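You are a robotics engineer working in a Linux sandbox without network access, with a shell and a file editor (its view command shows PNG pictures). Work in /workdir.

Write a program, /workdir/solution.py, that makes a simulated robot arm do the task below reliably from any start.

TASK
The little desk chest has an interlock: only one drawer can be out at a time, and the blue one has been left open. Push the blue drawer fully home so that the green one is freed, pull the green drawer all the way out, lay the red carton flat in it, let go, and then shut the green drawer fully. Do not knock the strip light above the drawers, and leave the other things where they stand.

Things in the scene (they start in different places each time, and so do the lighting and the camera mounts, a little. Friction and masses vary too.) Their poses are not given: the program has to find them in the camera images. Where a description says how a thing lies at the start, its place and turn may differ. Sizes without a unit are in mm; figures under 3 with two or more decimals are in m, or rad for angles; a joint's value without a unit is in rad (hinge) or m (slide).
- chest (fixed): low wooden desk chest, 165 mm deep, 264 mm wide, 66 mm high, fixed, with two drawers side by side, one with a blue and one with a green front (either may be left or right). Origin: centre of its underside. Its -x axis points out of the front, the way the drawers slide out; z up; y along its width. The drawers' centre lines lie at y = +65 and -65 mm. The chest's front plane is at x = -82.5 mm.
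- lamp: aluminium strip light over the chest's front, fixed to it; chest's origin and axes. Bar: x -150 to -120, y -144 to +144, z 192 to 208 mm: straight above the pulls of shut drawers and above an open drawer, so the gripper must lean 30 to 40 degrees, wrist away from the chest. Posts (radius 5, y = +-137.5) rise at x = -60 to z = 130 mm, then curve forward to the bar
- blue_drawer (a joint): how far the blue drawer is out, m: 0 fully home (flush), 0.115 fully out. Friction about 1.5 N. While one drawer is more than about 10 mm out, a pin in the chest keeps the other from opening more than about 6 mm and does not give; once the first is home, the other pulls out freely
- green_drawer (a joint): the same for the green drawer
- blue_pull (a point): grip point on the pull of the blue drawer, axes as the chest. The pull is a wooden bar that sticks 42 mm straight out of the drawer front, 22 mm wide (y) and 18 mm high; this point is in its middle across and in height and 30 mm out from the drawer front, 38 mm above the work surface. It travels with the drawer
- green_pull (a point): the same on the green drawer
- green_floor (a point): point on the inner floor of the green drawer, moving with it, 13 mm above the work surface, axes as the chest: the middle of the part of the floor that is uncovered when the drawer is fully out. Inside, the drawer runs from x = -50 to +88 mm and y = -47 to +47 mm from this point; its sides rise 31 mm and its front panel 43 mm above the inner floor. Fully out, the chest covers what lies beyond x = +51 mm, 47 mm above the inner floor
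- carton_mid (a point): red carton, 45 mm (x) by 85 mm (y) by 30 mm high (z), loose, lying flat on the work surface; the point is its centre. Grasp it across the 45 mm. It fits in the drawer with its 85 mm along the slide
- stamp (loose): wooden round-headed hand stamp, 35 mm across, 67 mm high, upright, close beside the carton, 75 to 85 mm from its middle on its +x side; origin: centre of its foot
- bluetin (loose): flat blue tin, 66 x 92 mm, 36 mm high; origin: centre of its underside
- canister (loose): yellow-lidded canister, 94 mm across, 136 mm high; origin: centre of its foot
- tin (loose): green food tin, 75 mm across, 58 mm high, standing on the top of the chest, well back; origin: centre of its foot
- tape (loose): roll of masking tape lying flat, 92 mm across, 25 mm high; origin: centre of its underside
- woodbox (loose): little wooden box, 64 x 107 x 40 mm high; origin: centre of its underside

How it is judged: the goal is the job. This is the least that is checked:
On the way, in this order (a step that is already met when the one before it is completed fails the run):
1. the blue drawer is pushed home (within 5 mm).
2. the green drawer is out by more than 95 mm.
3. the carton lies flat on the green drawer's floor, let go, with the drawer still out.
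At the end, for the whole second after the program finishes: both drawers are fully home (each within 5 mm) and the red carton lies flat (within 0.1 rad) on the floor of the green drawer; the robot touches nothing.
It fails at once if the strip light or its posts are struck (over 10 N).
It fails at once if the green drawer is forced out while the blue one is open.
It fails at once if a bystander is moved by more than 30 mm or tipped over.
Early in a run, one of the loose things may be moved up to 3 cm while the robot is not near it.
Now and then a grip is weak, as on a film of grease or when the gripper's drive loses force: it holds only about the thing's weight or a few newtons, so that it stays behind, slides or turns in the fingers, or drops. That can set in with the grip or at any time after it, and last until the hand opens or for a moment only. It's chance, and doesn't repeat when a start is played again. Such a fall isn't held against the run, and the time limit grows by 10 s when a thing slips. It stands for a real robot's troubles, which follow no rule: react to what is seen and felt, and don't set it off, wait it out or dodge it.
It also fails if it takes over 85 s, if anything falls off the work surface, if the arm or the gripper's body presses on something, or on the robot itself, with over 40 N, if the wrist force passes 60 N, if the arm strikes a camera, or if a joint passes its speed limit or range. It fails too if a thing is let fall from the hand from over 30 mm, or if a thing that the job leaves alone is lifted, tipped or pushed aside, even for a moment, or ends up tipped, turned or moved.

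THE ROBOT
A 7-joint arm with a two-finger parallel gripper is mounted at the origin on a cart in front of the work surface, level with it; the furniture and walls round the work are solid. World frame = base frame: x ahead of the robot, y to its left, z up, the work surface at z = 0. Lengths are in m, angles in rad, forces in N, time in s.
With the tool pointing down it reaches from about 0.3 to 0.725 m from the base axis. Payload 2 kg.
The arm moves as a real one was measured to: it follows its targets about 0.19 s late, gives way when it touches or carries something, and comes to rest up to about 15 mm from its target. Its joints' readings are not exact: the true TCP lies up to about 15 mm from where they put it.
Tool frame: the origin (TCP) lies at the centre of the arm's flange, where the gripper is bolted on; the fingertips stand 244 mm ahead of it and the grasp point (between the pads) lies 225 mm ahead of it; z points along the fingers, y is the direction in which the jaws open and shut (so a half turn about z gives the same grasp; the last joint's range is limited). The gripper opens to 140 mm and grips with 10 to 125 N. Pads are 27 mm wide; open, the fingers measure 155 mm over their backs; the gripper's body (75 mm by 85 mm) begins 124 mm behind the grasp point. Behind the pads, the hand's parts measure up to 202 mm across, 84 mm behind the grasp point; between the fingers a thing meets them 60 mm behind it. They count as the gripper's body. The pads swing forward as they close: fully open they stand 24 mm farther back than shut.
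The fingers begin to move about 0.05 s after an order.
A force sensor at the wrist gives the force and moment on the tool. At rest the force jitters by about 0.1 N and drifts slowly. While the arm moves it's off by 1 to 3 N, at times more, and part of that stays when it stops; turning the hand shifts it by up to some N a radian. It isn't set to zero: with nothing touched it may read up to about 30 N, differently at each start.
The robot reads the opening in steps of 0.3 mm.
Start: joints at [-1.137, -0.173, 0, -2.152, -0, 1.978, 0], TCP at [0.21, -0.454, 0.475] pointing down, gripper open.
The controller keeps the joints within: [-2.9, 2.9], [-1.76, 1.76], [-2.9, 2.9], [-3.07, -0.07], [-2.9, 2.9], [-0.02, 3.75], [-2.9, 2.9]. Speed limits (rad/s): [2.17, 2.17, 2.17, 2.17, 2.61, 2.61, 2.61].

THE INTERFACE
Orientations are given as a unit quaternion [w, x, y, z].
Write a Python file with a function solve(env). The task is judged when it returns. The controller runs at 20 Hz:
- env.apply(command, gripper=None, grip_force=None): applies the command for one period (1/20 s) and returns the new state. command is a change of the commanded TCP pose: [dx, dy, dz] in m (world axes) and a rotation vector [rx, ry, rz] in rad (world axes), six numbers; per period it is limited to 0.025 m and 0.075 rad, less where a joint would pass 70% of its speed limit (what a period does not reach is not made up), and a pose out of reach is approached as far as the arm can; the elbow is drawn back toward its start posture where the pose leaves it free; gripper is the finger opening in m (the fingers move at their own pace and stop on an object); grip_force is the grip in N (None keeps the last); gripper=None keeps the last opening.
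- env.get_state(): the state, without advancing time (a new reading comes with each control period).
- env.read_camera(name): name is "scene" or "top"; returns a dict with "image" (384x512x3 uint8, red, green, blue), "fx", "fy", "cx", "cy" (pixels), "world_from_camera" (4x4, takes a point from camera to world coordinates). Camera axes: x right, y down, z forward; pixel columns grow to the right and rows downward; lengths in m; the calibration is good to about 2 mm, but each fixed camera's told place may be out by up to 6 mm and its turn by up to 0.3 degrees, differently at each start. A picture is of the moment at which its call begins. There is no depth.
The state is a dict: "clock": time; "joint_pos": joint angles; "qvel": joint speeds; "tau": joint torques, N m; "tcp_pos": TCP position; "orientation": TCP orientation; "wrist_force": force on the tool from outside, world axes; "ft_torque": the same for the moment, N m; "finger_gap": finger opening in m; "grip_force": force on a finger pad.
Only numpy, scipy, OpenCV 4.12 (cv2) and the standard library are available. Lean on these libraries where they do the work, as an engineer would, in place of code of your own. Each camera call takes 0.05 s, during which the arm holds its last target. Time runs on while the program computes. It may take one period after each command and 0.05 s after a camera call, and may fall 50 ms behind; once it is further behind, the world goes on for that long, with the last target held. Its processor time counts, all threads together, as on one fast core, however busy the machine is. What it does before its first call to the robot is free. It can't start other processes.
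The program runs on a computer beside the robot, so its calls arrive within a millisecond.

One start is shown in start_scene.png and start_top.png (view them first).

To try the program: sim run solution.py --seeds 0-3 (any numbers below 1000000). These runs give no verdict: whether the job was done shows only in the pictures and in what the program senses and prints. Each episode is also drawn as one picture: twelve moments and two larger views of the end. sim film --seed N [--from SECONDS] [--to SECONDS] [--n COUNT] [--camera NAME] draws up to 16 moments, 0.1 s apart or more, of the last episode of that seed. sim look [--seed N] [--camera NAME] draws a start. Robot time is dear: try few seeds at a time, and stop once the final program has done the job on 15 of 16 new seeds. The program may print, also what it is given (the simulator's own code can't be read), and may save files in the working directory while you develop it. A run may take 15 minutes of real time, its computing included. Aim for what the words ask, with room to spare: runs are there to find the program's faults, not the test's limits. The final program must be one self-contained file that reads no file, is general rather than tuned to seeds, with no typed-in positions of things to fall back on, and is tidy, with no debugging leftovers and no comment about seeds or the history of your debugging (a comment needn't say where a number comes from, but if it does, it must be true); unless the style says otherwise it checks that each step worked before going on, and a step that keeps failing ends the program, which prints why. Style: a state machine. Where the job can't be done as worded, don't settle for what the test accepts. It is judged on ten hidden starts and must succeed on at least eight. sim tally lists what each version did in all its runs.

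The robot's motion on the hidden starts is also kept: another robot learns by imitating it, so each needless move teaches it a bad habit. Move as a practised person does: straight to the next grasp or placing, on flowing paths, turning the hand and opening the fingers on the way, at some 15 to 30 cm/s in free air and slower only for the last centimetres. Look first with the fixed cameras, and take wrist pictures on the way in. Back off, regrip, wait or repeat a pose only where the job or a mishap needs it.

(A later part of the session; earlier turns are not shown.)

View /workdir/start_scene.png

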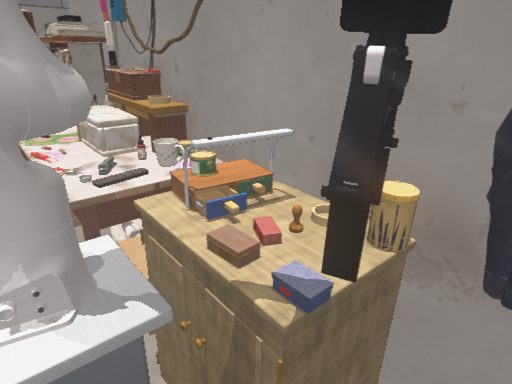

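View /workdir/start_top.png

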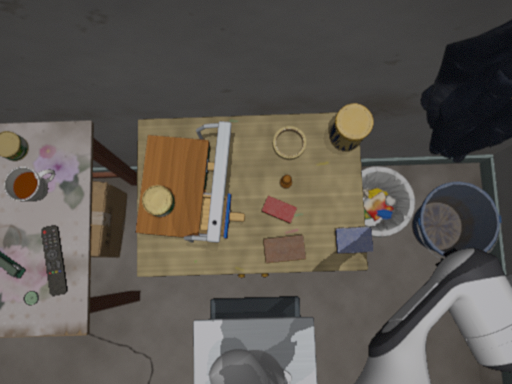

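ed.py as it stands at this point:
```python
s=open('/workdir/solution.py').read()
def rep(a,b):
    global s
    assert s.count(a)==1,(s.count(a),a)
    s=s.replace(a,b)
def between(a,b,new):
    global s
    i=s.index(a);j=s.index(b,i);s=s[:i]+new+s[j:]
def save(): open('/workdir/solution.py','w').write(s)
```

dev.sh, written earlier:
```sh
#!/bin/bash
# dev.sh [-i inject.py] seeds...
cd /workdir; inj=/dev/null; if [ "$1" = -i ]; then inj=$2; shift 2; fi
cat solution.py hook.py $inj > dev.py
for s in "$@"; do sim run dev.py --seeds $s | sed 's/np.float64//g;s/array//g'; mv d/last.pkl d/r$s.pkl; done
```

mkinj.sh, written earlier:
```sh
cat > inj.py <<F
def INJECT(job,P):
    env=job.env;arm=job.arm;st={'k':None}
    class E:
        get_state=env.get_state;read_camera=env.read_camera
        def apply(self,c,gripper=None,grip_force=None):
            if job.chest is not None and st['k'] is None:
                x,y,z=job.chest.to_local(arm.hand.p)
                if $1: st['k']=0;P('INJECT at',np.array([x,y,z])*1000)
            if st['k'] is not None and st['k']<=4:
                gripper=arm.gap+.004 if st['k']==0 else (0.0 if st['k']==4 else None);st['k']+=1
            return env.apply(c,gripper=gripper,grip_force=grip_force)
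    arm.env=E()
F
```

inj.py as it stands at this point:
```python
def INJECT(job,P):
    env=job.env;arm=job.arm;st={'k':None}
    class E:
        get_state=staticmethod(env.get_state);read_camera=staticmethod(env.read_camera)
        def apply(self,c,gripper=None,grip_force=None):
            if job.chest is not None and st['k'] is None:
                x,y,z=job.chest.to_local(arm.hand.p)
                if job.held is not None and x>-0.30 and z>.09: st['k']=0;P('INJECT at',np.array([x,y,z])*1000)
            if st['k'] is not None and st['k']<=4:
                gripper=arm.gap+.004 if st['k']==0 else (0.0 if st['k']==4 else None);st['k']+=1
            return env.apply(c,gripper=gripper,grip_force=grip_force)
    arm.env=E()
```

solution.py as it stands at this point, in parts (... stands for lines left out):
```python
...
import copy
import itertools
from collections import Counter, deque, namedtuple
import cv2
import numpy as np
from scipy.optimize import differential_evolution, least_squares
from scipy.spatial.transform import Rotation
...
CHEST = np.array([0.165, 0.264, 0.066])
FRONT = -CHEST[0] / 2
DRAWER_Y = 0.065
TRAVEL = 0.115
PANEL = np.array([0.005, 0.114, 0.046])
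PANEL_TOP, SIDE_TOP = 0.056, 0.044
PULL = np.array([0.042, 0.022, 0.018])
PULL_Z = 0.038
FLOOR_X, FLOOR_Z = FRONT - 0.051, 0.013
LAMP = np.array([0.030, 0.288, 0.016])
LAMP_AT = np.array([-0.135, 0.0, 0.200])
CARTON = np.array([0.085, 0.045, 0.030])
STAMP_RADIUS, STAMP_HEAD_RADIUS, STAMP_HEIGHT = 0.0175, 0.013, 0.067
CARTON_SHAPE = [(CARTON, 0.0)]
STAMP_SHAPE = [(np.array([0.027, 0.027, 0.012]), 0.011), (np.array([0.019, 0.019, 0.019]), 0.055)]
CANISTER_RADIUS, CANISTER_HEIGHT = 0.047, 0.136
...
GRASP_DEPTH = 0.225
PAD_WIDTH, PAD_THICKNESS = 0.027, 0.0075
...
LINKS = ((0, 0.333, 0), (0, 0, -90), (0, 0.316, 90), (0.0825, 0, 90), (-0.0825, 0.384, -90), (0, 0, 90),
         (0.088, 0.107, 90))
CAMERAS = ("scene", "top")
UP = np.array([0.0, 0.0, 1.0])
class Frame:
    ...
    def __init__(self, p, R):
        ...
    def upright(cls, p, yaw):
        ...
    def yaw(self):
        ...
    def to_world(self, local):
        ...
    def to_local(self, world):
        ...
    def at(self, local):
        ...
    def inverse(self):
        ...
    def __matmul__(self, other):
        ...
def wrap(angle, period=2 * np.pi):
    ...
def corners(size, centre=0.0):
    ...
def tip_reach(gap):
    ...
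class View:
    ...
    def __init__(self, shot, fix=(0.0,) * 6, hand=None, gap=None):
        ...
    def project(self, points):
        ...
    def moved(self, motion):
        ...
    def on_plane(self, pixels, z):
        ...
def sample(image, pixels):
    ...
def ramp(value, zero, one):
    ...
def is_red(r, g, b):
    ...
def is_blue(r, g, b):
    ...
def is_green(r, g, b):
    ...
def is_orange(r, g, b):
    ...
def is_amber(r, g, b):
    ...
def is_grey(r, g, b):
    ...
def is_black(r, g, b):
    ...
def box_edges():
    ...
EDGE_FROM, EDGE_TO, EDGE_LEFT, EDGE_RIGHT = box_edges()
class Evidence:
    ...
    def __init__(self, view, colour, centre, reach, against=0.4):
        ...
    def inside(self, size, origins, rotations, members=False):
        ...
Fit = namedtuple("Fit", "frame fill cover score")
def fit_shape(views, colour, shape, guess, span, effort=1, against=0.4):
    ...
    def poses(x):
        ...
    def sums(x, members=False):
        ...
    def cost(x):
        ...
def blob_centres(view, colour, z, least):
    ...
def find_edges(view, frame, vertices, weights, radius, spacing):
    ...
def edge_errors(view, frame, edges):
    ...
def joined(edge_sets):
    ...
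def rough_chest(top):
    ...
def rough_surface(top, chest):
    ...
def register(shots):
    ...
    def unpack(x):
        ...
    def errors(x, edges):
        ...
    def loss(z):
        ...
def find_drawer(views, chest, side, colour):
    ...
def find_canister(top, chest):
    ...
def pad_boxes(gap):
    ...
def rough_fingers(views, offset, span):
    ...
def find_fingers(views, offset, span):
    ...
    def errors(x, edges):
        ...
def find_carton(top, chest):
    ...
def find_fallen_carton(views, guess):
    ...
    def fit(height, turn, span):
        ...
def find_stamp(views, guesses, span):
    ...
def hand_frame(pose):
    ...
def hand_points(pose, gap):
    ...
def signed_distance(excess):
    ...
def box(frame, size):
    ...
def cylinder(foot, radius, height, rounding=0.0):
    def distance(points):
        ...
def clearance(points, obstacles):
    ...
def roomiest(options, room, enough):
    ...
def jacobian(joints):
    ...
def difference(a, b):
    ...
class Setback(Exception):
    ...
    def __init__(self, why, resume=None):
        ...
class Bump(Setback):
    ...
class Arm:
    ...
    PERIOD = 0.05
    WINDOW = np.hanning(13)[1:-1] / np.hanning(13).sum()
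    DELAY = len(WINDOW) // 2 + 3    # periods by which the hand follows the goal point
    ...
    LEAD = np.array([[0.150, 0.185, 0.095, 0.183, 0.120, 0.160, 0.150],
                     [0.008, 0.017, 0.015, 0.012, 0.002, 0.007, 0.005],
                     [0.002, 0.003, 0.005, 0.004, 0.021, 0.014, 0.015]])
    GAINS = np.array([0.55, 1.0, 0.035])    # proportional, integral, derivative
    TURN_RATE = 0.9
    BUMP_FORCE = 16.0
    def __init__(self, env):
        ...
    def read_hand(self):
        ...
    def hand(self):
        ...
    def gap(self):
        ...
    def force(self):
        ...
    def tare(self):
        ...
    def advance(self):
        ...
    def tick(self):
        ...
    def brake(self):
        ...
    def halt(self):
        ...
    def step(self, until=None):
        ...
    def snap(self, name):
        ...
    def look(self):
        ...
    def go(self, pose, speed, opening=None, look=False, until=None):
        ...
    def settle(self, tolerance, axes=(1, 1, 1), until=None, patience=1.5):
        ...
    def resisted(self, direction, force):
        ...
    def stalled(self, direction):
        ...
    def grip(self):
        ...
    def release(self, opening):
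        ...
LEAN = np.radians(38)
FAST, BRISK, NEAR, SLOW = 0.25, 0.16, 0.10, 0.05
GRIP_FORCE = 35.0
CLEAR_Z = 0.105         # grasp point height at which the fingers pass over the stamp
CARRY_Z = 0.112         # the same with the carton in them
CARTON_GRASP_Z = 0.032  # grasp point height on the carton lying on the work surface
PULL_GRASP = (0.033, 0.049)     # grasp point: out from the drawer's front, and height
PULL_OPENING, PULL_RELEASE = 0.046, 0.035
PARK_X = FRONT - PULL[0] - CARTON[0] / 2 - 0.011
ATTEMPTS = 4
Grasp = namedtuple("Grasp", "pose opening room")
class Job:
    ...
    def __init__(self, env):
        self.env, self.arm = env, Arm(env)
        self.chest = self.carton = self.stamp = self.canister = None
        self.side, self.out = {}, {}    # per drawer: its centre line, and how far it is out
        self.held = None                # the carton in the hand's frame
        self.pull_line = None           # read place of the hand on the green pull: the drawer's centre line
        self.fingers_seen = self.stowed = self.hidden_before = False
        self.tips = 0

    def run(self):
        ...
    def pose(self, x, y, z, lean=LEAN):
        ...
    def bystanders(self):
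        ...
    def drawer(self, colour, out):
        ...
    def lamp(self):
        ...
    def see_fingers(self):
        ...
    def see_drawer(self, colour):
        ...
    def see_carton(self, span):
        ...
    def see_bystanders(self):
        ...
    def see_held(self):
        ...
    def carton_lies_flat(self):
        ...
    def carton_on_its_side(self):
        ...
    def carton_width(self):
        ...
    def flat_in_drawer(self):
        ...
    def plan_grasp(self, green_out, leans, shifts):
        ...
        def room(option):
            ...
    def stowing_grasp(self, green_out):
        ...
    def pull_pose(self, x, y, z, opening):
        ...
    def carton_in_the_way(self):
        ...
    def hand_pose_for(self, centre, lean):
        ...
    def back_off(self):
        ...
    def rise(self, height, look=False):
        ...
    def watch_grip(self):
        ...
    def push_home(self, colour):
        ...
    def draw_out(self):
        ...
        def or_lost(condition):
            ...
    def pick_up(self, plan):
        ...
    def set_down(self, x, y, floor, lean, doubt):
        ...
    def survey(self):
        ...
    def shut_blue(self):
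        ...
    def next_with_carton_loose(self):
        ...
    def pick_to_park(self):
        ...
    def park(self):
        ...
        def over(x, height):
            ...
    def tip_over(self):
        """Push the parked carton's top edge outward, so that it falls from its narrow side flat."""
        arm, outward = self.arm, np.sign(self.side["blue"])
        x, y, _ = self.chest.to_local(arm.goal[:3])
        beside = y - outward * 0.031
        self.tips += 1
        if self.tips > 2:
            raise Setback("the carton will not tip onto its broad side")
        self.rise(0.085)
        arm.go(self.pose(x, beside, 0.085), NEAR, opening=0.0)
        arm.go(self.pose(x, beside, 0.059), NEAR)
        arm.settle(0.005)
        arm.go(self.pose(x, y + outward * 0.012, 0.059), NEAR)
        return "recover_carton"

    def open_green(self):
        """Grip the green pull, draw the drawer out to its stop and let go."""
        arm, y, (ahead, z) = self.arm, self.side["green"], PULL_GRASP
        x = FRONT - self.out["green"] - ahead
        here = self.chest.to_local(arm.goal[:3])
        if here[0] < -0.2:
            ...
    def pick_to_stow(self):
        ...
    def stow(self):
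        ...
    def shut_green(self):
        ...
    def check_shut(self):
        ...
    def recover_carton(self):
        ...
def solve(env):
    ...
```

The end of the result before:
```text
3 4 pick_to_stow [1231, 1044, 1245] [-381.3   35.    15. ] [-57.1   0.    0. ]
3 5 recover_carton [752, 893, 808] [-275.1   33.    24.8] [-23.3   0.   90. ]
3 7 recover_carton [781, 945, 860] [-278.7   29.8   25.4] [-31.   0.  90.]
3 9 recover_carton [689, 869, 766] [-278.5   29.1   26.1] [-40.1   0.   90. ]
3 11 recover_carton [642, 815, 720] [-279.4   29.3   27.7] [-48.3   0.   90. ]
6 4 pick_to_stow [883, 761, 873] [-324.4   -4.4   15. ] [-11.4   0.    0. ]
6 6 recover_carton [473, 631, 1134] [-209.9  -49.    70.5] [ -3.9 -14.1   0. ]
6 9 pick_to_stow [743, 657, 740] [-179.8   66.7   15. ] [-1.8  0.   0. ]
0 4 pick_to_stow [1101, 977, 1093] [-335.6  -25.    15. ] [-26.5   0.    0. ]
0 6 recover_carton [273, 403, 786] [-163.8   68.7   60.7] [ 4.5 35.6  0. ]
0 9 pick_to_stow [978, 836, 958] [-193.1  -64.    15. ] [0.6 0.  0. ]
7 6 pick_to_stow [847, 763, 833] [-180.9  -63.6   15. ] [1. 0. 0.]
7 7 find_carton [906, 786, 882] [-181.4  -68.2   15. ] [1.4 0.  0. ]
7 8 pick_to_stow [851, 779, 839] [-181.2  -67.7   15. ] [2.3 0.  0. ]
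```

```bash
cd /workdir; python3 - <<'E'
from ed import *
rep('''        self.tips += 1
        if self.tips > 2:
            raise Setback("the carton will not tip onto its broad side")
''','')
rep("\n        self.tips = 0","")
rep('''0.012, 0.059), NEAR)
        return "recover_carton"
''','''0.012, 0.059), NEAR)
        self.rise(CLEAR_Z)
        arm.settle(0.01)
        arm.look()
        self.carton = find_fallen_carton(arm.views, self.chest.at([x, y + outward * 0.03, 0])).frame
        if not self.carton_lies_flat():
            raise Setback("the carton did not tip onto its broad side", "recover_carton")
        return self.next_with_carton_loose()
''')
save()
E
bash mkinj.sh "job.held is not None and x>-0.30 and z>.09"; ./dev.sh -i inj.py 3 | sed -n '1,2p;/INJECT\|EXC/,$p';  bash mkinj.sh "job.held is not None and x>-0.20 and z>.09"; ./dev.sh -i inj.py 0 | sed -n '1,2p;/INJECT\|EXC/,$p'
```

```text
seed 3: ran (29.27 s, 0.32 s of it while the program computed)
  peaks (forces smoothed over 0.04 s; joint_speed as a share of its limit): {'wrist_N': 9.75, 'joint_speed': 0.34}
    11.97 INJECT at [-293.5   48.7  111.2]
    stow: the carton slipped out of the fingers
    12.32 == recover_carton
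    13.07    see_drawer ('green', 113.6) [4ms]
    13.07    see_bystanders (([-429.6,  -32.1,    0. ]), ([-440., -134.,    0.])) [60ms]
    13.07       fit [-274.8   31.1   23.1] pitch 0 fill 0.87 cover 0.71
    13.07       fit [-270.5   27.4   15. ] pitch 0 fill 0.87 cover 0.89
    13.07       fit [-275.5   33.2   24.8] pitch 0 fill 0.93 cover 0.96
    13.07       fit [-274.3   32.2   25.1] pitch 41 fill 0.73 cover 0.97
    13.07 == pick_to_park
    13.92    see_fingers (True, ([-2.1,  6.5,  4.8])) [33ms]
    15.02    pick_up ('held', ([-2.3, -0. , 14.2]), 'room', (14.2), 'lean', 38) [244ms]
    15.02 == park
    17.27    halt at [-191.8  -35.1   34.1] F [-0.4  0.7  4.7] gap 29.1
    17.37 == tip_over
    19.77       fit [-177.9  -73.2   15. ] pitch 0 fill 0.92 cover 0.96
    19.77       fit [-182.4  -67.8   22.5] pitch 0 fill 0.82 cover 0.85
    19.77       fit [-180.9  -70.    20. ] pitch -2 fill 0.91 cover 0.95
    19.77 == pick_to_stow
    20.22    see_fingers (True, ([-3.7,  7.2,  4.6])) [31ms]
    20.22       fit [-177.9  -72.6   15. ] pitch 0 fill 0.93 cover 0.97
    20.22    see_carton (True, (([-177.9,  -72.6,   15. ]), -2)) [47ms]
    21.32    pick_up ('held', ([ 9.6, -0.1, 16.2]), 'room', (26.8), 'lean', 38) [220ms]
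    21.32 == stow
    22.77       fit [-180.5   26.4   87.7] pitch -1 fill 0.77 cover 0.95
    22.77    see_held (([10.9,  0. , 14.3]), (-0.9)) [45ms]
    24.22    halt at [-133.    70.    46.6] F [-3.2  0.9  5.5] gap 43.6
    24.67       fit [-133.6   69.    28. ] pitch 0 fill 0.53 cover 0.94
    24.67    flat_in_drawer True [42ms]
    24.67 == shut_green
    27.07    halt at [-103.6   27.7   38. ] F [-7.3  0.8  2.3] gap -0.0
    27.47    see_drawer ('green', 0.0) [5ms]
    27.47 == check_shut
    27.97    see_drawer ('green', 0.0) [6ms]
    27.97    see_drawer ('blue', 0.0) [4ms]
    Done: the carton is in the green drawer and both drawers are shut.
    27.97 end
seed 3 drawn, picture: /workdir/pics/film_30_3.png
1 run
seed 0: ran (26.77 s, 0.27 s of it while the program computed)
  peaks (forces smoothed over 0.04 s; joint_speed as a share of its limit): {'wrist_N': 11.88, 'joint_speed': 0.34}
    11.72 INJECT at [-198.5   53.2  108.6]
    11.87       fit [-209.1   45.8   91. ] pitch 1 fill 0.91 cover 0.96
    11.87    see_held (([11.8,  0. , 13.7]), (0.3)) [52ms]
    stow: the carton slipped out of the fingers
    12.12 == recover_carton
    13.12    see_drawer ('green', 114.2) [2ms]
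    13.12    see_bystanders (([-352.1, -105.8,    0. ]), ([-440., -185.,    0.])) [51ms]
    13.12       fit [-165.   59.   55.] pitch 0 fill 0.74 cover 0.74
    13.12       fit [-143.6   52.3   28. ] pitch 0 fill 0.49 cover 0.59
    13.12    flat_in_drawer False [28ms]
    13.12       fit [-161.8   53.3   15. ] pitch 0 fill 0.73 cover 0.55
    13.12       fit [-162.    53.1   35.5] pitch 0 fill 0.72 cover 0.60
    13.12       fit [-165.1   59.7   58.6] pitch -41 fill 0.76 cover 0.95
    13.12 == pick_to_park
    13.97    see_fingers (True, ([-0.2,  4.8,  3.7])) [41ms]
    15.12    pick_up ('held', ([11.2, -0. , -0.5]), 'room', (6.0), 'lean', 38) [459ms]
    15.12 == park
    17.02    halt at [-169.5  -63.7   51.3] F [-2.3  1.2  4.3] gap 44.9
    17.42       fit [-195.9  -57.7   15. ] pitch 0 fill 0.89 cover 0.96
    17.42    see_carton (True, (([-195.9,  -57.7,   15. ]), -6)) [34ms]
    17.42 == pick_to_stow
    17.77    see_fingers (True, ([-1.8,  4.1,  3.7])) [24ms]
    17.77       fit [-197.3  -56.4   15. ] pitch 0 fill 0.91 cover 0.94
    17.77    see_carton (True, (([-197.3,  -56.4,   15. ]), -6)) [24ms]
    18.92    pick_up ('held', ([11.2, -0. , 15.4]), 'room', (22.5), 'lean', 38) [170ms]
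    18.92 == stow
    20.32       fit [-179.6   30.7   89.4] pitch -0 fill 0.77 cover 0.95
    20.32    see_held (([10. ,  0. , 13.4]), (-0.7)) [64ms]
    21.77    halt at [-134.3   68.1   46.4] F [-1.1  1.6  6.4] gap 43.3
    22.22       fit [-131.4   66.9   28. ] pitch 0 fill 0.56 cover 0.92
    22.22    flat_in_drawer True [19ms]
    22.22 == shut_green
    24.57    halt at [-104.3   27.5   37.3] F [-6.8  1.   2.2] gap 0.0
    24.97    see_drawer ('green', 0.3) [1ms]
    24.97 == check_shut
    25.47    see_drawer ('green', 0.5) [4ms]
    25.47    see_drawer ('blue', 1.1) [3ms]
    Done: the carton is in the green drawer and both drawers are shut.
    25.47 end
seed 0 drawn, picture: /workdir/pics/film_31_0.png
1 run
```

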